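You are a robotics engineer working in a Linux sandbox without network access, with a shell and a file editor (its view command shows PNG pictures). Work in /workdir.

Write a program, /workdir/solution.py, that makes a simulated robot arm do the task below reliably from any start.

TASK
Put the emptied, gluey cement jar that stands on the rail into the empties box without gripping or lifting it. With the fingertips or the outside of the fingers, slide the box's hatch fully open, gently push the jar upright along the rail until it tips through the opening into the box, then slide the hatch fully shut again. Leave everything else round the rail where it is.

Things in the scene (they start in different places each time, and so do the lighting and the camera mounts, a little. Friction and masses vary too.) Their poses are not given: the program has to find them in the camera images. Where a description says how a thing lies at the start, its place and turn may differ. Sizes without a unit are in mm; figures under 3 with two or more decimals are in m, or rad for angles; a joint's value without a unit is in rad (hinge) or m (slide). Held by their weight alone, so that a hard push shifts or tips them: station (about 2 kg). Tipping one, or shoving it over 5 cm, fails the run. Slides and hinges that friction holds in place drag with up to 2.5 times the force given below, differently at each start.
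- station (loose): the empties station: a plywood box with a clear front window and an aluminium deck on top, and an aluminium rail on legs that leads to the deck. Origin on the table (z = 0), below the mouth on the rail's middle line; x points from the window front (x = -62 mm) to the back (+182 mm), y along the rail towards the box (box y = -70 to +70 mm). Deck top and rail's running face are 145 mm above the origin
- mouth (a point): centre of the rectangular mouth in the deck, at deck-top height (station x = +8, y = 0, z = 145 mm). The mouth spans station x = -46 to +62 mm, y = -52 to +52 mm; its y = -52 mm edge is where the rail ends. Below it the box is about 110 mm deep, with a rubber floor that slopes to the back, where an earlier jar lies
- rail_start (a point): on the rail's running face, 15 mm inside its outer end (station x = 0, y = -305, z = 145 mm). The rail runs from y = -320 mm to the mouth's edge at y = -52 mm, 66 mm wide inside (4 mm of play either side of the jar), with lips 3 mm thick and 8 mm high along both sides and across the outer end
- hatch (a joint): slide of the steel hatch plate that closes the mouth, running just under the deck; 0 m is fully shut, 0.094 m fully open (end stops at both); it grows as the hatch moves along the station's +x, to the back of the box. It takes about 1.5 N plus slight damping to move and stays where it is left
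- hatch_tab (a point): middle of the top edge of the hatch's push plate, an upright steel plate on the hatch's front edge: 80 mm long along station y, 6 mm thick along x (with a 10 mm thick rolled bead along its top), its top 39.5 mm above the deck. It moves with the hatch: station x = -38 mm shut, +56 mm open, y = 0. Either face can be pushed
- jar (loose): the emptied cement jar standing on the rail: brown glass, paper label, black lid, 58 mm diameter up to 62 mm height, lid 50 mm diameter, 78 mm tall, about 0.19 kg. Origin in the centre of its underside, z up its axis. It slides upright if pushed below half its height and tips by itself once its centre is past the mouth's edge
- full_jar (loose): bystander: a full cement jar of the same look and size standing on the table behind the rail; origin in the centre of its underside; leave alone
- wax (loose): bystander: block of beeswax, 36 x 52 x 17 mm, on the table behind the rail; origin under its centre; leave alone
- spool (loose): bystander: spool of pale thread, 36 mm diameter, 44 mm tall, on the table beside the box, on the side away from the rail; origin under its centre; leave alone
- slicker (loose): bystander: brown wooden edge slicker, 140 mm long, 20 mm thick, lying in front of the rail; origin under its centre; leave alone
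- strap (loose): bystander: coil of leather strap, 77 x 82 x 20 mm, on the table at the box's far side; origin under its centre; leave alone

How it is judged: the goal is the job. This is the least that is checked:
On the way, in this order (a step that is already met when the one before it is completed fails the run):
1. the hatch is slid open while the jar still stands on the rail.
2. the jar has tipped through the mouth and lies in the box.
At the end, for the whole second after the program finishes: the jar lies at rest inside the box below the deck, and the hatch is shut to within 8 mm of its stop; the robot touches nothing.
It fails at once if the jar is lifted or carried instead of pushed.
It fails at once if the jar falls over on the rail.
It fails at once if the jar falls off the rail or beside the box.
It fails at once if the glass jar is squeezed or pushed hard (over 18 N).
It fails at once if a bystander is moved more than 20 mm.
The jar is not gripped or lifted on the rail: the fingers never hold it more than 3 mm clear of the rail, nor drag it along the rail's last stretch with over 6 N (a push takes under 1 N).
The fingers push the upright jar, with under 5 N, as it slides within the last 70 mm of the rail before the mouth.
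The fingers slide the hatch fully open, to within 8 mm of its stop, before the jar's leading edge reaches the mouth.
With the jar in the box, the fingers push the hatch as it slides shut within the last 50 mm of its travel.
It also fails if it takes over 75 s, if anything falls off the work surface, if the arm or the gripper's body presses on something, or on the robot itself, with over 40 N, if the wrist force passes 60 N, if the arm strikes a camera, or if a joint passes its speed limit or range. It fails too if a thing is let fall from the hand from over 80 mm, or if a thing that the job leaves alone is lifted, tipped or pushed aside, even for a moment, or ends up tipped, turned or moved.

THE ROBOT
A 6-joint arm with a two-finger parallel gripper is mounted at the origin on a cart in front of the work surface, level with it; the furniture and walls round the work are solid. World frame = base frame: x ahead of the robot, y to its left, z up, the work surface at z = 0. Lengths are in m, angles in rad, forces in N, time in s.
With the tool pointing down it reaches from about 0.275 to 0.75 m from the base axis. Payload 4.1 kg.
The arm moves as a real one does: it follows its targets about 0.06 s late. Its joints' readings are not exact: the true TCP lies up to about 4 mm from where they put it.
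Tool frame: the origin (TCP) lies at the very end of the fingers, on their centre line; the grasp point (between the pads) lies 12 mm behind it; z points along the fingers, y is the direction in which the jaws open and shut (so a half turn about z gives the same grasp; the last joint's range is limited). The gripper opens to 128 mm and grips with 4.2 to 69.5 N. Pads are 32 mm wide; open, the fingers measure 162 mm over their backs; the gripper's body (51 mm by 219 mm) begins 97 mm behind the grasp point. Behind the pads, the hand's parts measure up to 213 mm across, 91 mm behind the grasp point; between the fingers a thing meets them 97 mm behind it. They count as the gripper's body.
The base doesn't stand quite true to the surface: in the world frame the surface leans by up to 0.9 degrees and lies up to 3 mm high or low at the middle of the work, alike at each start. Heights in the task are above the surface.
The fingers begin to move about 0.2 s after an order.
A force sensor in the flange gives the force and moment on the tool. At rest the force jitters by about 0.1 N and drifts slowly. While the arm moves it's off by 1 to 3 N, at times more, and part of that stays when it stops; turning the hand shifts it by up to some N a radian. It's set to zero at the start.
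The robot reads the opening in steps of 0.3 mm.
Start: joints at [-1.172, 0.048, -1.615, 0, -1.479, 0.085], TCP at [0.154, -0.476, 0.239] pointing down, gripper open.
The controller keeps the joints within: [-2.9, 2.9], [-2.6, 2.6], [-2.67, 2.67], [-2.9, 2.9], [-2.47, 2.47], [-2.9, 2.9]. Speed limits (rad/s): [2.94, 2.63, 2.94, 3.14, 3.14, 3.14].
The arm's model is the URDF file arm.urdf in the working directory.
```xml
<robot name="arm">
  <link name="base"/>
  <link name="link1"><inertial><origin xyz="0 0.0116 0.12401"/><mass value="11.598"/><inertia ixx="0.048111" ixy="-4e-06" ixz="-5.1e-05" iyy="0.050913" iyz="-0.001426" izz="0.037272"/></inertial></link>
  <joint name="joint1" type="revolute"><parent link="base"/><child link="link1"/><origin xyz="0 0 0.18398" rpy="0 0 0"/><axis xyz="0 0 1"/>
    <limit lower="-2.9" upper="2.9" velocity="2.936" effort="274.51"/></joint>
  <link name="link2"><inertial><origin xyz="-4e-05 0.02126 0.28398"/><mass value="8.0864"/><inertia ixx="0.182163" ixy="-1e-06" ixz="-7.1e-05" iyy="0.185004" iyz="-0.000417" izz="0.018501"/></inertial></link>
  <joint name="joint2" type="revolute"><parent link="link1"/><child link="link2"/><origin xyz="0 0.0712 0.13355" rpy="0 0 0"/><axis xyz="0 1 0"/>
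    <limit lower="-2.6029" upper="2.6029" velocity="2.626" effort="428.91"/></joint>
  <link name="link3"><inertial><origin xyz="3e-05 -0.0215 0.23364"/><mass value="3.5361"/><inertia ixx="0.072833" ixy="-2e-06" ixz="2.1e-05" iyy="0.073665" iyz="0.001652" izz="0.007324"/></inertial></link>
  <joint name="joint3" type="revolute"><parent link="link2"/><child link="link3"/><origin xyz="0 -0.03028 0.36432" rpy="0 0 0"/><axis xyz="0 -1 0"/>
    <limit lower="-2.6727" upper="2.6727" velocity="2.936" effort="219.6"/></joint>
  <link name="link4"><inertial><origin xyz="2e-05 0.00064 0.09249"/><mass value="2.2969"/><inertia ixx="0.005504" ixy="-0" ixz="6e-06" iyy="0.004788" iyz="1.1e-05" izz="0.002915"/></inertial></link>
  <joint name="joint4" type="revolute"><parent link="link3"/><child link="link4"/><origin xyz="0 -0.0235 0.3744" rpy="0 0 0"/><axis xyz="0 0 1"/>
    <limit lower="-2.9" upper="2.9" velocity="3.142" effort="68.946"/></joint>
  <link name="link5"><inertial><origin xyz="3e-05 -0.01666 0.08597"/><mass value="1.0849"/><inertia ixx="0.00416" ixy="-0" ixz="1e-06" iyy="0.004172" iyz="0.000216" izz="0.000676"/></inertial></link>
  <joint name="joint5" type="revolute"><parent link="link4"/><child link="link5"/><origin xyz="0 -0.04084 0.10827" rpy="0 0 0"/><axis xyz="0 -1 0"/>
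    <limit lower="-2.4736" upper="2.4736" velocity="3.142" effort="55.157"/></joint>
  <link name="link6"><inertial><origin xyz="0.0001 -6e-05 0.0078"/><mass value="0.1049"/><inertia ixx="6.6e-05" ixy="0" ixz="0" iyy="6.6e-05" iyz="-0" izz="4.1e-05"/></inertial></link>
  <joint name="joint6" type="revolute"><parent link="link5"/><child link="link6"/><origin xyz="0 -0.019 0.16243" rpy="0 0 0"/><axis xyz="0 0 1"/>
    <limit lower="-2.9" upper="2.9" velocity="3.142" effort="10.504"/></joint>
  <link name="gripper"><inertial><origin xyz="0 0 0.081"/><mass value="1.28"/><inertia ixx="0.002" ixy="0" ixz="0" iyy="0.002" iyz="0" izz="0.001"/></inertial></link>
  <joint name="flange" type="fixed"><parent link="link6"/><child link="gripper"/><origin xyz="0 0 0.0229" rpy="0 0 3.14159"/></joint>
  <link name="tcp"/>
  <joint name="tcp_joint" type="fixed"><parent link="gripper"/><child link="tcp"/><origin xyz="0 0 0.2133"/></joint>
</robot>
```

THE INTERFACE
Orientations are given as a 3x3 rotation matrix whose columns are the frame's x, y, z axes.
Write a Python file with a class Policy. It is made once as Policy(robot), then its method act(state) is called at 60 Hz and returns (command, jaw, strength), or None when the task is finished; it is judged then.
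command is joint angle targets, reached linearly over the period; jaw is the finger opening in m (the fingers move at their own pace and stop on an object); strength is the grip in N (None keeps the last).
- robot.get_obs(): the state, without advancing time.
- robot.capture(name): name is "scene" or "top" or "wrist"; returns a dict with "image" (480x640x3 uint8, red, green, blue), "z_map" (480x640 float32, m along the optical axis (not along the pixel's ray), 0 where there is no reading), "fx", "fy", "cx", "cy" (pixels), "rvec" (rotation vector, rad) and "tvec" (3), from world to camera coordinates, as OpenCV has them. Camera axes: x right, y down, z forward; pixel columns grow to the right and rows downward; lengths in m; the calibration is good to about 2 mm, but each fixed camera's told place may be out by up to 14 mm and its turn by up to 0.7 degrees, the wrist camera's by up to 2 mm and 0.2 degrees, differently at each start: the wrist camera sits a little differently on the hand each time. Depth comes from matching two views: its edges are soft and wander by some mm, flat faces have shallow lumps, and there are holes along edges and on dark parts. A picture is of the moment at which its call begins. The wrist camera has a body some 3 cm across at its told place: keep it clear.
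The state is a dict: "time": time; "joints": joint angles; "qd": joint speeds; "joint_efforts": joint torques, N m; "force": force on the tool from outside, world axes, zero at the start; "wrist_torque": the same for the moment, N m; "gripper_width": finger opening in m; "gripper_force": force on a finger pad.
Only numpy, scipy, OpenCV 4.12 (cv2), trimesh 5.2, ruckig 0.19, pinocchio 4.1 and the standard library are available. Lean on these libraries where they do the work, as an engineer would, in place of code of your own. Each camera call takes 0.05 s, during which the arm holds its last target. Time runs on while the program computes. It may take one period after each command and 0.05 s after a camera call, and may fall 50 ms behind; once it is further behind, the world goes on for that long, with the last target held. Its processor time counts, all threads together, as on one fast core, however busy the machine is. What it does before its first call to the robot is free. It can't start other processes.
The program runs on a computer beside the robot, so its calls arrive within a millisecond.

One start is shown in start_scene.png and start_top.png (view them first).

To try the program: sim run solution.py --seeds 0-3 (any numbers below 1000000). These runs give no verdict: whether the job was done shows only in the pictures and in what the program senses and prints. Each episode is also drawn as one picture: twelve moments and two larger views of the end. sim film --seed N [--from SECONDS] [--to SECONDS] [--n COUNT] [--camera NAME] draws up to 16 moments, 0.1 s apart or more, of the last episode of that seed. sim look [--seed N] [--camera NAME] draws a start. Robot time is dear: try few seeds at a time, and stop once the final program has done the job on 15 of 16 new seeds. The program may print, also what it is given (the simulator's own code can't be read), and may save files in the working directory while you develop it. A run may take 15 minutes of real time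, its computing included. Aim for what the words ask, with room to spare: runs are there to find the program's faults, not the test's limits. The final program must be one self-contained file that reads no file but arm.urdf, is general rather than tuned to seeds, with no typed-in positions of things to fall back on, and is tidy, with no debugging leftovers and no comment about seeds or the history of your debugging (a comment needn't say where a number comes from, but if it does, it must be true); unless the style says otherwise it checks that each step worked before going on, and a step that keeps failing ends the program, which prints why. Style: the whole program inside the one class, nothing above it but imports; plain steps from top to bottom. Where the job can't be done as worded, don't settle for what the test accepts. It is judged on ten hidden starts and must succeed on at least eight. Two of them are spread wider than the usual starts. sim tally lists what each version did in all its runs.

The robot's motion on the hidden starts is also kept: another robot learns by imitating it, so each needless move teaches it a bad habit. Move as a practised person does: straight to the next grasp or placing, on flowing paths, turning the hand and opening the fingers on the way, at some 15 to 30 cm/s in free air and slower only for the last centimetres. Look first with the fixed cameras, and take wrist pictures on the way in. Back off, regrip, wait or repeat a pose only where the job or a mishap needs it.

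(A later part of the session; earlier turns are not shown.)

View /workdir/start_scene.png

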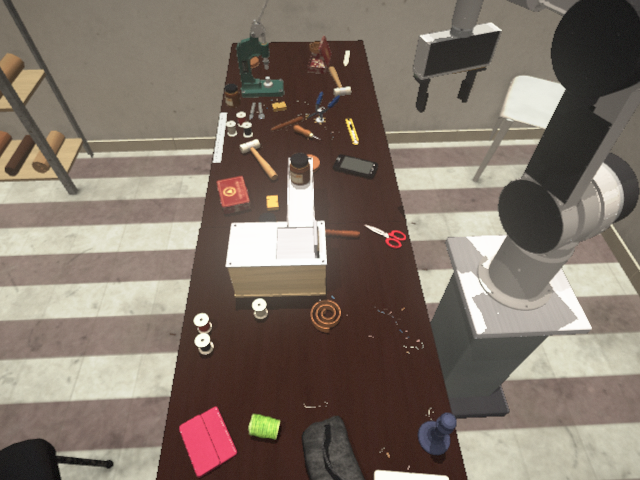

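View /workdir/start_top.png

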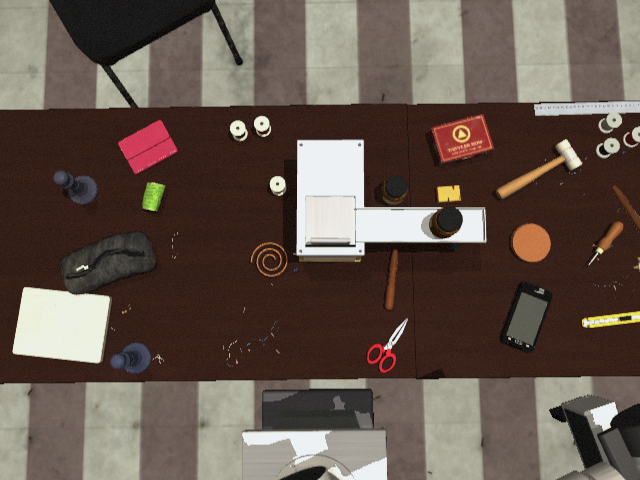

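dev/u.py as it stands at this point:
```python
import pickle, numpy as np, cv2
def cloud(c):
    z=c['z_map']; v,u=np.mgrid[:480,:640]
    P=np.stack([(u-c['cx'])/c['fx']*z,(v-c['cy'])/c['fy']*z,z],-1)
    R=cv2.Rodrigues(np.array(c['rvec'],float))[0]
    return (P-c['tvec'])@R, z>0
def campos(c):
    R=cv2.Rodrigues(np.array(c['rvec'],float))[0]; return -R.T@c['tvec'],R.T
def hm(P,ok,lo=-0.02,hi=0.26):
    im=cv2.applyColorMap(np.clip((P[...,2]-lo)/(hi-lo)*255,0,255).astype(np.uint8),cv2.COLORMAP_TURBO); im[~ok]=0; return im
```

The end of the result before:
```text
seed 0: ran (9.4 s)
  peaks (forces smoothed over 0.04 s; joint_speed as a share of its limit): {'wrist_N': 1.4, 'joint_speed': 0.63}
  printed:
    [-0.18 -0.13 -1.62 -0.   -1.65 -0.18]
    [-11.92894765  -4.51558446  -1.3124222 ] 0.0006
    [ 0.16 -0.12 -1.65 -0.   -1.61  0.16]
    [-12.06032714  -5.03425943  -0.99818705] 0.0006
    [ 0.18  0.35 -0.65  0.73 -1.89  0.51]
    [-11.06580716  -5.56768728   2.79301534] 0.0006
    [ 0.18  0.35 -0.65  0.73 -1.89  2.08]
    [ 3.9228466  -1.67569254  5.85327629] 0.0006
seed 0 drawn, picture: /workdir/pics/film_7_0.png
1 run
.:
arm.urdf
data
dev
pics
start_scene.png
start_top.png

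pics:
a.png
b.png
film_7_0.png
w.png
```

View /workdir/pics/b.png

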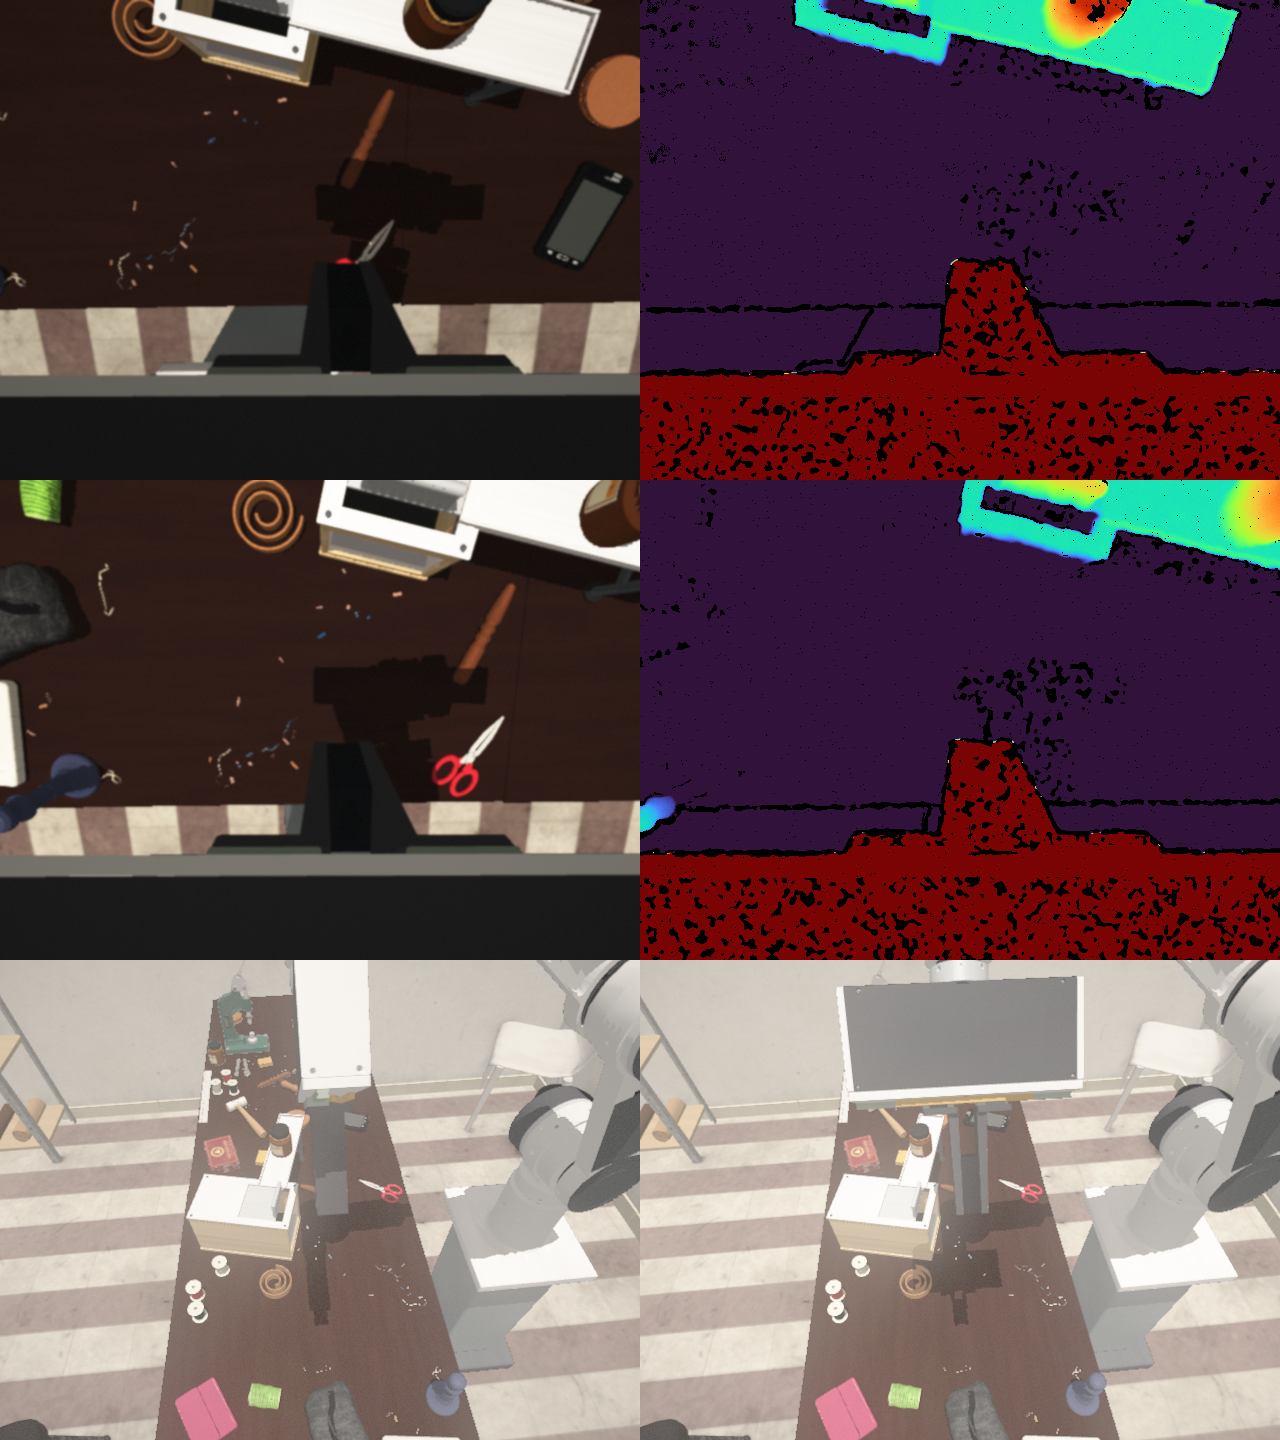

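```bash
cd /workdir; cat > dev/v3.py <<'E'
from u import *
o=pickle.load(open('data/h.pkl','rb'))
g=lambda im:(255*(im[...,::-1]/255)**.6).astype(np.uint8)
r=[cv2.resize(g(o[i]['scene']['image'][110:270,250:410]),None,fx=4,fy=4,interpolation=cv2.INTER_CUBIC) for i in (2,3)]
r.append(cv2.resize(o[3]['scene']['image'][150:310,180:340,::-1],None,fx=4,fy=4,interpolation=cv2.INTER_CUBIC))
cv2.imwrite('pics/b.png',np.hstack(r))
import pinocchio as pin
m=pin.buildModelFromUrdf('arm.urdf');dd=m.createData()
for d in o:
    pin.framesForwardKinematics(m,dd,d['obs']['joints']);T=dd.oMf[m.getFrameId('tcp')]
    p,R=campos(d['wrist']);print(T.translation,T.rotation.T@(p-T.translation))
    P,ok=cloud(d['wrist']);Q=(P[ok]-T.translation)@T.rotation*1000
    Q=Q[(Q[:,2]<15)&(abs(Q[:,1])<40)&(abs(Q[:,0])<40)]
    for z in range(-90,10,10):
        s=Q[(Q[:,2]>z)&(Q[:,2]<z+10)]
        if len(s)>5:print(z,np.percentile(s[:,1],[1,99]).round(1),np.percentile(s[:,0],[10,50,90]).round(1))
    break
for k in range(6):
    d=pickle.load(open(f'data/g{k}.pkl','rb'));P,ok=cloud(d['top'])
    Q=P[ok&(P[...,0]>.3)&(P[...,0]<.8)&(abs(P[...,1])<.5)];Q=Q[abs(Q[:,2])<.04]
    for i in range(5):
        A=np.c_[Q[:,0]-.55,Q[:,1],np.ones(len(Q))];c=np.linalg.lstsq(A,Q[:,2],rcond=None)[0];r=Q[:,2]-A@c;Q=Q[abs(r)<2.5*r.std()]
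    print(c,r.std())
    Q=P[ok];Q=Q[(Q[:,0]>.3)&(Q[:,2]>.1)&(Q[:,2]<.3)];print(np.percentile(Q,[1,99],axis=0).round(3))
E
python3 dev/v3.py
```

View /workdir/pics/b.png

View /workdir/pics/film_7_0.png

```text
[ 0.4197941 -0.120491   0.319881 ] [ 0.0771613  -0.01127641 -0.1940075 ]
-90 [-31.8  31.1] [ 5.8 13.6 14.4]
-80 [-20.2  28. ] [ 0.4 13.5 14.3]
-70 [-18.6  16.8] [-11.8   6.2  13.7]
-60 [-18.2  15.3] [-11.   10.3  13.8]
-50 [-17.6  17.6] [-7.3 13.  14.2]
-40 [-17.   16.9] [-1.5 13.2 14.5]
-30 [-17.9  18.3] [12.3 13.2 14.2]
-20 [-17.8  17.8] [12.  13.4 14.1]
-10 [-17.7  22.8] [ 8.6 12.1 13.4]
0 [-19.2  21.8] [ 3.4  8.9 10.5]
[-0.01801768  0.00284269 -0.00397221] 0.004719843805743506
[[ 0.315 -0.127  0.105]
 [ 0.684  0.536  0.218]]
[-0.00820756 -0.00099379  0.01629108] 0.0045305080368196445
[[ 0.34  -0.266  0.109]
 [ 0.792  0.519  0.239]]
[-0.01748683 -0.01384072  0.00633969] 0.0046378991824624904
[[ 0.321 -0.245  0.108]
 [ 0.734  0.389  0.232]]
[-0.01469583 -0.00596022  0.00844942] 0.004532303104849122
[[ 0.327 -0.349  0.108]
 [ 0.833  0.526  0.227]]
[-0.01709189 -0.00771077 -0.0081219 ] 0.005155301165911496
[[ 0.326 -0.264  0.104]
 [ 0.7    0.516  0.215]]
[-0.01905705 -0.00494675 -0.00721398] 0.004646741779686103
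[[ 0.518 -0.271  0.105]
 [ 0.787  0.521  0.215]]
```

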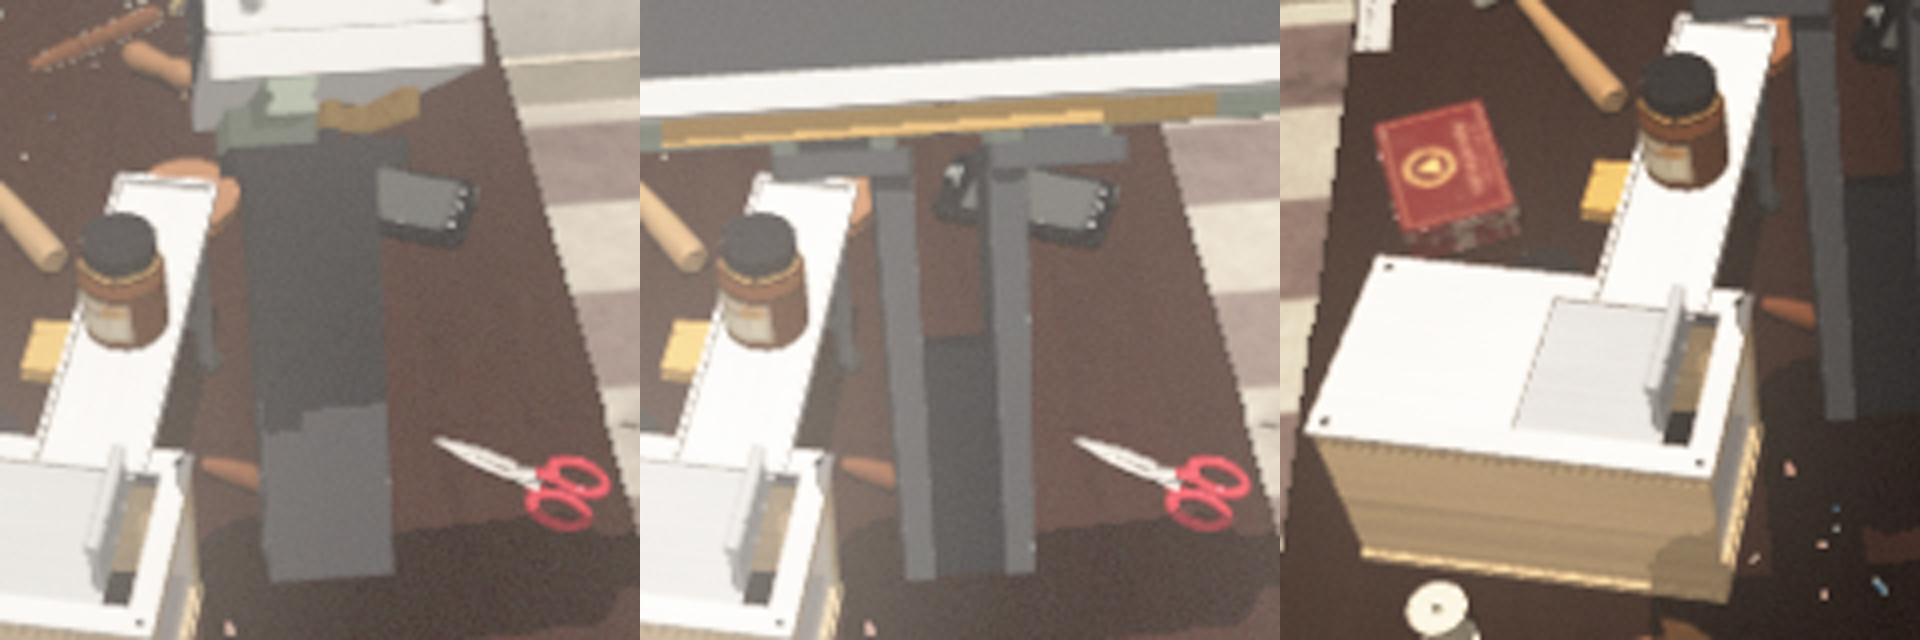

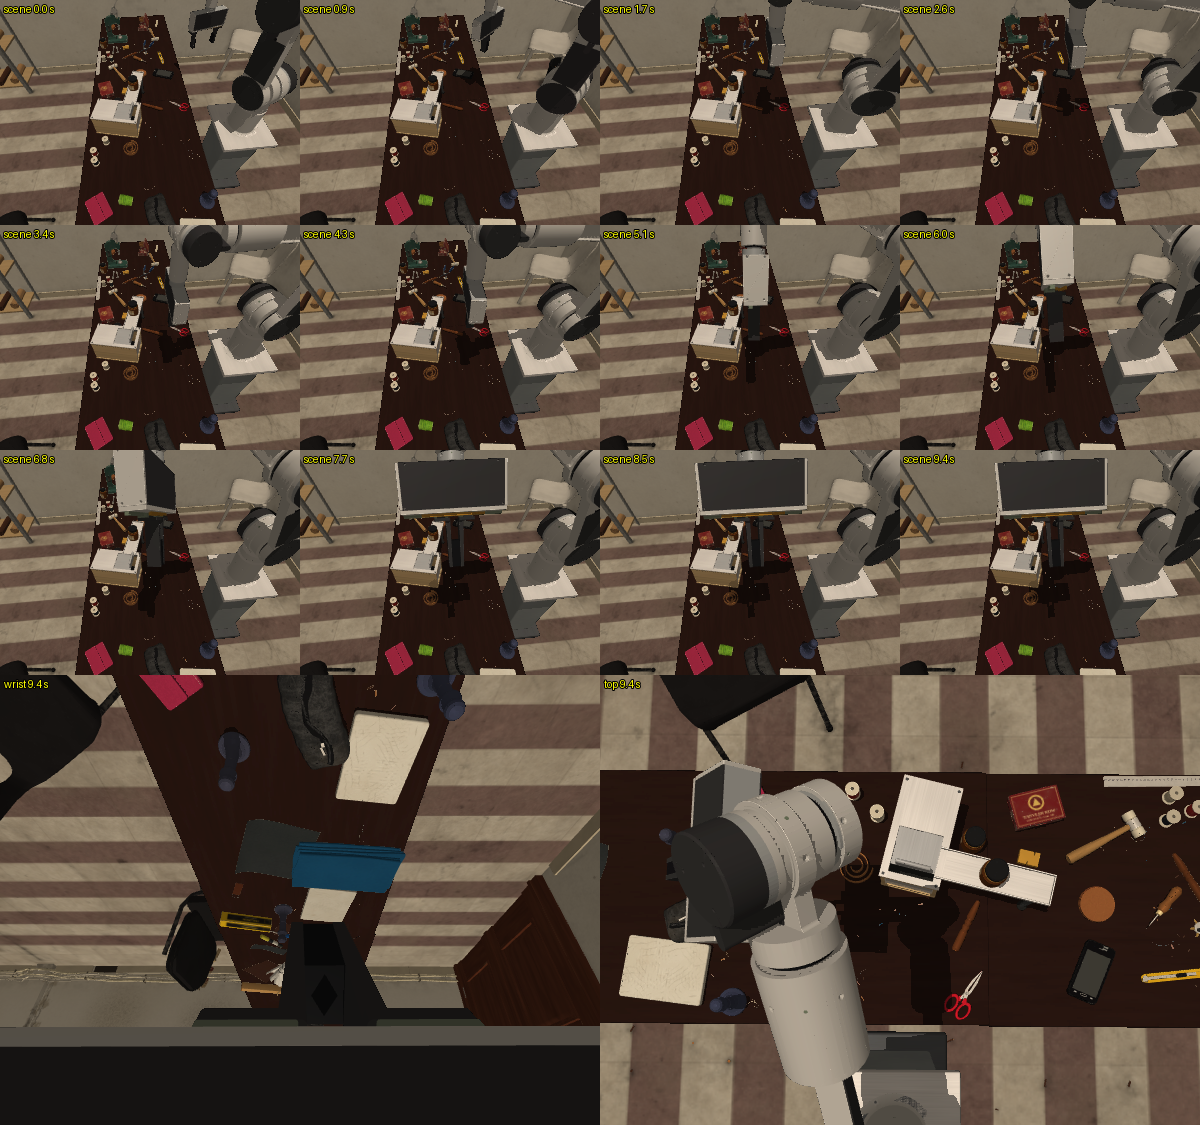

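```bash
cd /workdir; cat > solution.py <<'E'
import cv2
import numpy as np
import pinocchio as pin
import ruckig
from scipy.spatial.transform import Rotation


class Policy:
    """Slides the hatch open, pushes the jar along the rail into the box, slides the hatch shut.

    The shut fingers serve as one blunt pusher and keep one orientation throughout: their sides
    face the hatch's tab, and they lean back a little so that only their tip meets the jar.
    Places are given in the deck frame: the station's axes, with z = 0 on top of the deck.
    """

    class Failure(Exception):
        """A step did not work; the message says why."""

    DT = 1 / 60

    # The station and the jar.
    DECK_HEIGHT = 0.145
    BOX_FRONT, BOX_BACK, BOX_HALF = -0.062, 0.182, 0.070
    MOUTH_FRONT, MOUTH_BACK, MOUTH_HALF = -0.046, 0.062, 0.052
    RAIL_END, RAIL_HALF = -0.323, 0.036
    TAB_SHUT, TAB_OPEN, TAB_HALF_THICK, TAB_HEIGHT = -0.038, 0.056, 0.005, 0.0395
    JAR_RADIUS, JAR_HEIGHT = 0.029, 0.078

    # The pusher and how it is used.
    FINGER_HALF_X, FINGER_HALF_Y = 0.016, 0.017
    LEAN = np.radians(10)
    PUSH_Z = 0.019          # fingertips above the rail's lips, well below the jar's middle
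    CARRY_Z = 0.105         # fingertips clear of the jar's lid
    GAP = 0.012             # room left when coming down beside a thing
    FREE_SPEED, PUSH_SPEED, TOUCH_SPEED, CREEP_SPEED = 0.28, 0.10, 0.04, 0.015
    HATCH_TOLERANCE = 0.004
    TRIES = 3

    def __init__(self, robot):
        self.robot = robot
        self.model = pin.buildModelFromUrdf("arm.urdf")
        self.data = self.model.createData()
        self.tcp = self.model.getFrameId("tcp")
        self.deck = None        # pose of the deck frame in the world
        self.strokes = []       # straight moves under way; they add up, which rounds the corners
        self.steps = self.job()

    def act(self, state):
        self.state = state
        try:
            return next(self.steps, None)
        except self.Failure as failure:
            print(f"Stopped: {failure}")
            return None

    # ---------------------------------------------------------------- the job

    def job(self):
        self.joints = np.array(self.state["joints"])
        hand = self.forward(self.joints)
        angles = Rotation.from_matrix(hand.rotation @ np.diag([1, -1, -1])).as_euler("xyz")
        self.goal = np.r_[hand.translation, angles]

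        # Find the station and the jar from above.
        jar_y = self.survey()

        # Swing in, shutting the fingers, and look closely on the way.
        tab_x, jar_y = yield from self.approach(jar_y)

        # Come down in front of the tab and slide the hatch open.
        yield from self.open_hatch(tab_x)

        # Hop over the jar and push it until it tips into the box.
        yield from self.push_jar(jar_y)

        # Go round behind the tab, slide the hatch shut and lift clear.
        yield from self.shut_hatch()
        print("Done: the jar is in the box and the hatch is shut.")

    def survey(self):
        """Sets the deck frame from a fixed camera and returns the jar's place on the rail."""
        for camera in ("top", "scene", "top"):
            view = self.look(camera)
            self.deck = self.find_station(view)
            if self.deck is not None and self.fit_outline(view):
                jar_y = self.find_jar(view)
                if jar_y is not None:
                    return jar_y
        raise self.Failure("the fixed cameras show no station with a jar on its rail")

    def approach(self, jar_y):
        """Corrects the deck frame with the wrist camera; returns the tab's x and the jar's y."""
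        yield from self.move([-0.095, jar_y + 0.090, 0.115], self.FREE_SPEED, blend=0.008)
        for _ in range(self.TRIES):
            view = self.look("wrist")
            if self.fit_level(view) and self.fit_outline(view):
                tab_x, jar_y = self.find_tab(view), self.find_jar(view)
                if tab_x is not None and jar_y is not None:
                    return tab_x, jar_y
            yield from self.move(self.place() + [0, 0, 0.025], self.PUSH_SPEED)
        raise self.Failure("the wrist camera cannot make out the station, the tab and the jar")

    def open_hatch(self, tab_x):
        reach = self.TAB_HALF_THICK + self.FINGER_HALF_X
        yield from self.move([tab_x - reach - self.GAP, 0, self.PUSH_Z], self.FREE_SPEED, blend=0.004)
        for _ in range(self.TRIES):
            yield from self.slide_hatch(tab_x, self.TAB_OPEN, +1)
            tab_x = self.find_tab(self.look("wrist"))
            if tab_x is None:
                raise self.Failure("the tab is not to be seen after pushing the hatch open")
            if tab_x > self.TAB_OPEN - self.HATCH_TOLERANCE:
                return
            yield from self.move([tab_x - reach - self.GAP, 0, self.PUSH_Z], self.PUSH_SPEED)
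        raise self.Failure("the hatch does not open fully")

    def push_jar(self, jar_y):
        reach = self.JAR_RADIUS + self.FINGER_HALF_Y
        behind = jar_y - reach - self.GAP
        tipping = -self.MOUTH_HALF - reach
        yield from self.move([0.015, -0.015, self.CARRY_Z], self.FREE_SPEED, blend=0.065)
        yield from self.move([0, behind, self.CARRY_Z], self.FREE_SPEED, blend=0.020)
        yield from self.move([0, behind, self.PUSH_Z], self.FREE_SPEED, blend=0.004)

        jammed = self.force_guard([0, 1, 0], 7.0)
        for y, speed in ((jar_y - reach + 0.004, self.TOUCH_SPEED),
                         (tipping - 0.012, self.PUSH_SPEED),
                         (tipping + 0.014, self.TOUCH_SPEED)):
            if (yield from self.move([0, y, self.PUSH_Z], speed, blend=0.003, guard=jammed)):
                yield from self.move(self.place() - [0, self.GAP, 0], self.TOUCH_SPEED)
                raise self.Failure("the jar is jammed on the rail")

        for _ in range(self.TRIES):
            yield from self.wait(0.2)
            if self.mouth_is_clear(self.look("wrist")):
                return
            yield from self.move(self.place() + [0, 0.008, 0], self.CREEP_SPEED, guard=jammed)
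        raise self.Failure("the jar does not drop clear of the mouth")

    def shut_hatch(self):
        reach = self.TAB_HALF_THICK + self.FINGER_HALF_X
        tab_x = self.TAB_OPEN
        yield from self.move([tab_x + reach + self.GAP, self.place()[1], self.PUSH_Z],
                             self.FREE_SPEED, blend=0.025)
        for _ in range(self.TRIES):
            yield from self.move([tab_x + reach + self.GAP, 0, self.PUSH_Z], self.FREE_SPEED, blend=0.010)
            yield from self.slide_hatch(tab_x, self.TAB_SHUT, -1)
            yield from self.move(self.place() + [0.008, 0, 0], self.PUSH_SPEED, blend=0.006)
            yield from self.move(self.place() + [0, 0, 0.070], self.FREE_SPEED)
            tab_x = self.find_tab(self.look("wrist"))
            if tab_x is None:
                raise self.Failure("the tab is not to be seen after pushing the hatch shut")
            if tab_x < self.TAB_SHUT + self.HATCH_TOLERANCE:
                return
            yield from self.move([tab_x + reach + self.GAP, 0, self.place()[2]], self.PUSH_SPEED)
        raise self.Failure("the hatch does not shut fully")

    def slide_hatch(self, tab_x, stop_x, way):
        """Pushes the tab along way * x, creeping at the last until the end stop is felt."""
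        offset = -way * (self.TAB_HALF_THICK + self.FINGER_HALF_X)
        blocked = self.force_guard([way, 0, 0], 9.0)
        for x, speed in ((tab_x + way * 0.002, self.TOUCH_SPEED), (stop_x - way * 0.008, self.PUSH_SPEED)):
            if way * (stop_x - x) > 0.007:
                if (yield from self.move([x + offset, 0, self.PUSH_Z], speed, blend=0.002, guard=blocked)):
                    return
        at_stop = self.force_guard([way, 0, 0], 2.5)
        yield from self.move([stop_x + way * 0.005 + offset, 0, self.PUSH_Z], self.CREEP_SPEED,
                             guard=lambda: at_stop() or blocked())

    # ---------------------------------------------------------------- moving

    def move(self, place, speed, blend=0.0, guard=None):
        """Takes the fingertips to a place in the deck frame.

        Returns `blend` metres early, so that the next move flows out of this one.
        If the guard trips, the arm is halted where it is and True is returned.
        """
        heading = np.arctan2(self.deck.rotation[1, 0], self.deck.rotation[0, 0])
        goal = np.r_[self.deck.act(np.array(place, float)), self.LEAN, 0, heading]
        shift, self.goal = goal - self.goal, goal
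        length = max(np.linalg.norm(shift[:3]), 0.2 * np.linalg.norm(shift[3:]), 1e-5)

        limits = ruckig.InputParameter(1)
        limits.current_position, limits.target_position = [0.0], [length]
        limits.max_velocity, limits.max_acceleration, limits.max_jerk = [speed], [0.8], [6.0]
        profile = ruckig.Trajectory(1)
        ruckig.Ruckig(1).calculate(limits, profile)
        stroke = {"shift": shift, "length": length, "profile": profile, "time": 0.0}
        self.strokes.append(stroke)

        while self.strokes and (not blend or self.share_left(stroke) * length > blend):
            yield self.advance()
            if guard and guard():
                self.halt()
                return True
        return False

    def wait(self, seconds):
        for _ in range(round(seconds / self.DT)):
            yield self.advance()

    def halt(self):
        """Drops the moves under way and takes back the lead the targets have on the arm."""
        self.goal, self.strokes = self.setpoint(), []
        self.goal[:3] = self.forward(self.state["joints"]).translation

    def advance(self):
        """The next command along the strokes; slows down where a joint would run too fast."""
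        step = self.DT
        for _ in range(3):
            joints = self.inverse(self.setpoint(step))
            load = np.max(np.abs(joints - self.joints) / self.model.velocityLimit) / self.DT
            if load < 0.7:
                break
            step *= 0.65 / load
        for stroke in self.strokes:
            stroke["time"] += step
        self.strokes = [s for s in self.strokes if s["time"] < s["profile"].duration]
        self.joints = joints
        return joints, 0.0, 20.0

    def setpoint(self, ahead=0.0):
        return self.goal - sum(s["shift"] * self.share_left(s, ahead) for s in self.strokes)

    @staticmethod
    def share_left(stroke, ahead=0.0):
        time = min(stroke["time"] + ahead, stroke["profile"].duration)
        return 1 - stroke["profile"].at_time(time)[0][0] / stroke["length"]

    def place(self):
        """Where the fingertips are bound, in the deck frame."""
        return self.deck.actInv(self.goal[:3])

    def force_guard(self, direction, limit):
        """A test for whether the force resisting a push has grown by `limit` from now on."""
        axis = -self.deck.rotation @ np.array(direction, float)
        start = axis @ self.state["force"]
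        return lambda: axis @ self.state["force"] - start > limit

    def forward(self, joints):
        pin.framesForwardKinematics(self.model, self.data, np.array(joints))
        return self.data.oMf[self.tcp].copy()

    def inverse(self, pose):
        rotation = pin.rpy.rpyToMatrix(pose[3:]) @ np.diag([1.0, -1.0, -1.0])
        joints = self.joints.copy()
        for _ in range(20):
            hand = self.forward(joints)
            error = np.r_[pose[:3] - hand.translation, pin.log3(rotation @ hand.rotation.T)]
            if np.linalg.norm(error) < 1e-6:
                return joints
            jacobian = pin.computeFrameJacobian(self.model, self.data, joints, self.tcp,
                                                pin.LOCAL_WORLD_ALIGNED)
            joints += np.linalg.solve(jacobian.T @ jacobian + 1e-6 * np.eye(6), jacobian.T @ error)
            joints = np.clip(joints, self.model.lowerPositionLimit + 0.02,
                             self.model.upperPositionLimit - 0.02)
        raise self.Failure("the station is out of the arm's reach")

    # ---------------------------------------------------------------- seeing

    def look(self, camera):
        """A picture, with the world points of every second row and column added."""
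        view = dict(self.robot.capture(camera))
        view["pose"] = pin.SE3(pin.exp3(np.array(view["rvec"], float)), np.array(view["tvec"], float))
        depth = view["z_map"][::2, ::2]
        rows, columns = np.nonzero(depth > 0)
        rays = np.c_[(2 * columns - view["cx"]) / view["fx"], (2 * rows - view["cy"]) / view["fy"],
                     np.ones(len(rows))]
        points = (rays * depth[rows, columns, None] - view["pose"].translation) @ view["pose"].rotation
        if camera == "wrist":
            hand = self.forward(self.state["joints"])
            x, y, z = ((points - hand.translation) @ hand.rotation).T
            on_fingers = (abs(x) < self.FINGER_HALF_X + 0.003) & (abs(y) < self.FINGER_HALF_Y + 0.008)
            points = points[~(on_fingers & (z < 0.008)) & (z > -0.070)]
        view["points"] = points
        return view

    def deck_points(self, view):
        return ((view["points"] - self.deck.translation) @ self.deck.rotation).T

    def on_station(self, x, y, inset=0.0):
        """Which places lie within the plan of the box and its rail."""
        box = (x > self.BOX_FRONT + inset) & (x < self.BOX_BACK - inset) & (abs(y) < self.BOX_HALF - inset)
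        return box | ((abs(x) < self.RAIL_HALF - inset) & (y > self.RAIL_END + inset) & (y < 0))

    @staticmethod
    def robust_fit(terms, values, scale):
        """Linear least squares that narrows down to the values within `scale` of the fit."""
        fit = np.linalg.lstsq(terms, values, rcond=None)[0]
        for width in scale * np.array([4, 2, 1, 1]):
            weight = np.clip(1 - ((values - terms @ fit) / width) ** 2, 0, 1)
            fit = np.linalg.lstsq(terms * weight[:, None], values * weight, rcond=None)[0]
        return fit, abs(values - terms @ fit) < scale

    def find_station(self, view):
        """Rough deck frame: the patch at deck height that best matches the station's plan."""
        cell = 0.005
        points = view["points"]
        points = points[(points[:, 0] > 0.2) & (points[:, 0] < 1.0) & (abs(points[:, 1]) < 0.7)]
        table = points[abs(points[:, 2]) < 0.04][::10]
        if len(table) < 100:
            return None
        plane, _ = self.robust_fit(np.c_[table[:, :2], np.ones(len(table))], table[:, 2], 0.010)
        height = points[:, 2] - points[:, :2] @ plane[:2] - plane[2]
        raised = points[(height > self.DECK_HEIGHT - 0.025) & (height < self.DECK_HEIGHT + 0.10), :2]

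        corner = np.array([0.2, -0.7])
        grid = np.zeros((162, 282), np.uint8)
        grid[tuple(np.round((raised - corner) / cell).astype(int).T)] = 1
        grid = cv2.morphologyEx(grid, cv2.MORPH_CLOSE, np.ones((5, 5), np.uint8))
        count, labels, stats, _ = cv2.connectedComponentsWithStats(grid)

        plan = np.mgrid[-0.4:0.4:cell, -0.4:0.4:cell].reshape(2, -1).T
        plan = plan[self.on_station(*plan.T)]
        best, best_overlap = None, 0.6
        for label in range(1, count):
            if stats[label, cv2.CC_STAT_AREA] < 0.6 * len(plan):
                continue
            patch = np.argwhere(labels == label) * cell + corner
            centred = patch - patch.mean(0)
            for heading in np.radians(np.arange(-180, 180, 2)):
                turn = pin.rpy.rpyToMatrix(0.0, 0.0, heading)
                shared = self.on_station(*(centred @ turn[:2, :2] + plan.mean(0)).T).sum()
                overlap = shared / (len(plan) + len(patch) - shared)
                if overlap > best_overlap:
                    origin = patch.mean(0) - turn[:2, :2] @ plan.mean(0)
                    level = origin @ plane[:2] + plane[2] + self.DECK_HEIGHT
                    slope = pin.exp3(np.array([plane[1], -plane[0], 0.0]))
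                    best, best_overlap = pin.SE3(slope @ turn, np.r_[origin, level]), overlap
        return best

    def fit_level(self, view):
        """Corrects the deck frame's height and slope from the depth of the deck and the rail."""
        x, y, z = self.deck_points(view)
        in_mouth = (x < self.MOUTH_BACK + 0.02) & (abs(y) < self.MOUTH_HALF + 0.02)
        top = self.on_station(x, y, 0.012) & ~in_mouth & (abs(z) < 0.04)
        if top.sum() < 300:
            return False
        top &= abs(z - np.median(z[top])) < 0.010
        plane, _ = self.robust_fit(np.c_[x[top], y[top], np.ones(top.sum())], z[top], 0.002)
        self.deck *= pin.SE3(pin.exp3(np.array([plane[1], -plane[0], 0.0])), np.array([0, 0, plane[2]]))
        return True

    def fit_outline(self, view):
        """Corrects the deck frame's place and heading from the bright outline of deck and rail."""
        front, back, side = self.BOX_FRONT, self.BOX_BACK, self.BOX_HALF
        rail, end = self.RAIL_HALF, self.RAIL_END
        corners = np.array([(front, side), (front, -side), (-rail, -side), (-rail, end), (rail, end),
                            (rail, -side), (back, -side), (back, side)])
        spots, normals = [], []
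        for a, b in zip(corners, np.roll(corners, -1, 0)):
            length = np.linalg.norm(b - a)
            along = (b - a) / length
            for distance in np.arange(0.008, length - 0.007, 0.004):
                spots.append([*(a + distance * along), 0.0])
                normals.append([along[1], -along[0], 0.0])
        spots, normals = np.array(spots), np.array(normals)
        whiteness = cv2.GaussianBlur(view["image"][..., 2].astype(np.float32), (3, 3), 0)

        def edge_strength(offsets):
            """How fast the picture darkens outwards, at offsets across the outline."""
            pose = view["pose"] * self.deck
            p = (spots[:, None] + offsets[:, None] * normals[:, None]) @ pose.rotation.T + pose.translation
            u = (view["fx"] * p[..., 0] / p[..., 2] + view["cx"]).astype(np.float32)
            v = (view["fy"] * p[..., 1] / p[..., 2] + view["cy"]).astype(np.float32)
            shade = cv2.remap(whiteness, u, v, cv2.INTER_LINEAR, borderMode=cv2.BORDER_REPLICATE)
            in_view = (u > 2) & (u < 637) & (v > 2) & (v < 477)
            return np.maximum(-np.gradient(shade, offsets, axis=1), 0) * in_view

        # Shift the whole outline to where it meets the most edge, then fit it spot by spot.
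        offsets = np.linspace(-0.04, 0.04, 81)
        strength = edge_strength(offsets)
        shift = np.zeros(3)
        for axis in (0, 1):
            votes = strength[normals[:, axis] > 0.5].sum(0) + strength[normals[:, axis] < -0.5].sum(0)[::-1]
            shift[axis] = offsets[np.convolve(votes, np.hanning(9), "same").argmax()]
        self.deck *= pin.SE3(np.eye(3), shift)

        for width in (0.008, 0.005):
            offsets = np.linspace(-width, width, 33)
            strength = edge_strength(offsets)
            seen = strength.max(1) > 0.3 * np.percentile(strength.max(1), 90)
            if seen.sum() < 60:
                return False
            terms = np.c_[normals[:, :2], np.cross(spots, normals)[:, 2]][seen]
            fit, agree = self.robust_fit(terms, offsets[strength.argmax(1)][seen], 0.003)
            self.deck *= pin.SE3(pin.rpy.rpyToMatrix(0.0, 0.0, fit[2]), np.array([fit[0], fit[1], 0]))
        return agree.mean() > 0.6 and np.abs(terms[agree, :2]).sum(0).min() > 15

    def find_jar(self, view):
        """The y of the lid's middle, if a jar stands on the rail."""
        x, y, z = self.deck_points(view)
        lid = ((abs(x) < self.RAIL_HALF) & (y > self.RAIL_END) & (y < -self.MOUTH_HALF)
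               & (abs(z - self.JAR_HEIGHT) < 0.015))
        return np.percentile(y[lid], [5, 95]).mean() if lid.sum() > 20 else None

    def find_tab(self, view):
        """The x of the bead along the top of the hatch's tab."""
        x, y, z = self.deck_points(view)
        bead = ((x > self.TAB_SHUT - 0.015) & (x < self.TAB_OPEN + 0.015) & (abs(y) < 0.038)
                & (abs(z - self.TAB_HEIGHT) < 0.008))
        return np.median(x[bead]) if bead.sum() > 20 else None

    def mouth_is_clear(self, view):
        """Whether nothing stands on the rail's end or sticks up into the hatch's way."""
        x, y, z = self.deck_points(view)
        lane = abs(x) < self.RAIL_HALF
        standing = lane & (y > -self.MOUTH_HALF - self.JAR_RADIUS) & (y < self.BOX_HALF) & (z > 0.015)
        wedged = lane & (abs(y) < self.MOUTH_HALF - 0.012) & (z > -0.012)
        return (standing | wedged).sum() < 60
E
cat > dev/off.py <<'E'
import sys,time; sys.path.insert(0,'.')
from u import *
from solution import Policy
class R:
    def capture(s,n): return s.d[n]
r=R(); P=Policy(r)
def ortho(P,view):
    Y,X=np.meshgrid(np.arange(.1,-.35,-.001),np.arange(.2,-.1,-.001))
    T=view['pose']*P.deck; p=np.stack([X,Y,0*X],-1)@T.rotation.T+T.translation
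    u=(view['fx']*p[...,0]/p[...,2]+view['cx']).astype('f4');v=(view['fy']*p[...,1]/p[...,2]+view['cy']).astype('f4')
    im=cv2.remap(view['image'][...,::-1].copy(),u,v,cv2.INTER_LINEAR)
    cs,_=cv2.findContours(P.on_station(X,Y).astype('u1'),cv2.RETR_LIST,cv2.CHAIN_APPROX_NONE)
    for c in cs:
        for q in c[::4,0]: im[q[1],q[0]]=(0,0,255)
    return im
def desc(P): return (P.deck.translation*1000).round(1),np.degrees(__import__('pinocchio').rpy.matrixToRpy(P.deck.rotation)).round(2)
if __name__=='__main__':
  ims=[]
  for k in range(6):
    r.d=pickle.load(open(f'data/g{k}.pkl','rb')); row=[]
    for cam in('top','scene'):
        t=time.process_time(); v=P.look(cam); P.deck=P.find_station(v)
        if P.deck is None: print('none'); row.append(np.zeros((300,450,3),'u1'));continue
        a=desc(P); ok=P.fit_outline(v); print(k,cam,a,desc(P),ok,P.find_jar(v),P.find_tab(v),round(time.process_time()-t,3)); row.append(ortho(P,v))
    ims.append(np.vstack(row))
  cv2.imwrite('pics/o.png',np.vstack([np.hstack(ims[:3]),np.hstack(ims[3:])]))
E
OMP_NUM_THREADS=1 python3 dev/off.py
```

View /workdir/pics/o.png

```text
0 top (array([430.5, 168.2, 143. ]), array([ 0.53,  0.9 , 22.  ])) (array([431.7, 159. , 143. ]), array([ 0.53,  0.89, 22.17])) True -0.22213965826170728 None 0.026
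0 scene (array([449.1, 162.7, 145.6]), array([ 0.24,  0.68, 20.  ])) (array([449.6, 146. , 145.6]), array([ 0.26,  0.67, 22.06])) True -0.21367450214366174 None 0.018
1 top (array([618.3,  45. , 160.7]), array([ -0.23,   0.47, -12.  ])) (array([610.5,  40.4, 160.7]), array([ -0.22,   0.48, -10.73])) True -0.19165212719440047 None 0.02
1 scene (array([605. ,  63.3, 134.1]), array([  0.13,   0.68, -12.  ])) (array([596.1,  50.7, 134.1]), array([  0.15,   0.68, -10.59])) True -0.19250550093169477 None 0.02
2 top (array([555.4,  68.7, 150.1]), array([-0.92,  0.97, -6.01])) (array([552.4,  65.4, 150.2]), array([-0.92,  0.96, -6.24])) True -0.23080724633573357 None 0.019
2 scene (array([567.3, 105.6, 143.6]), array([-0.76,  0.54, -8.  ])) (array([556.2,  77.8, 144. ]), array([-0.75,  0.56, -6.1 ])) True -0.23141985277111604 None 0.018
3 top (array([667.3, -38.8, 151.9]), array([ -0.54,   0.75, -16.  ])) (array([658.4, -43.5, 152.1]), array([ -0.51,   0.77, -14.03])) True -0.17512095476422024 None 0.02
3 scene (array([650.1, -32. , 143.1]), array([ -0.17,   1.24, -14.  ])) (array([642.4, -46.3, 143.3]), array([ -0.18,   1.23, -14.22])) True -0.17454011488359372 None 0.018
4 top (array([502.7,  51.8, 136.7]), array([-0.44,  0.87, -6.  ])) (array([491.9,  44.5, 136.9]), array([-0.41,  0.89, -3.85])) True -0.22595199004487967 None 0.018
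4 scene (array([508.8,  60.5, 151.5]), array([-0.72,  0.87, -6.01])) (array([499.7,  40.6, 151.8]), array([-0.67,  0.91, -3.08])) True -0.21884059424579333 None 0.018
5 top (array([612.2,  36.7, 136.2]), array([ -0.5 ,   1.02, -12.  ])) (array([608.9,  30.5, 136.3]), array([ -0.49,   1.02, -11.64])) True -0.2217333279797134 None 0.021
5 scene (array([623.8,  48.5, 152.6]), array([ -0.61,   0.95, -12.01])) (array([614.5,  28. , 152.9]), array([ -0.59,   0.96, -10.83])) True -0.21925668137543475 None 0.019
```

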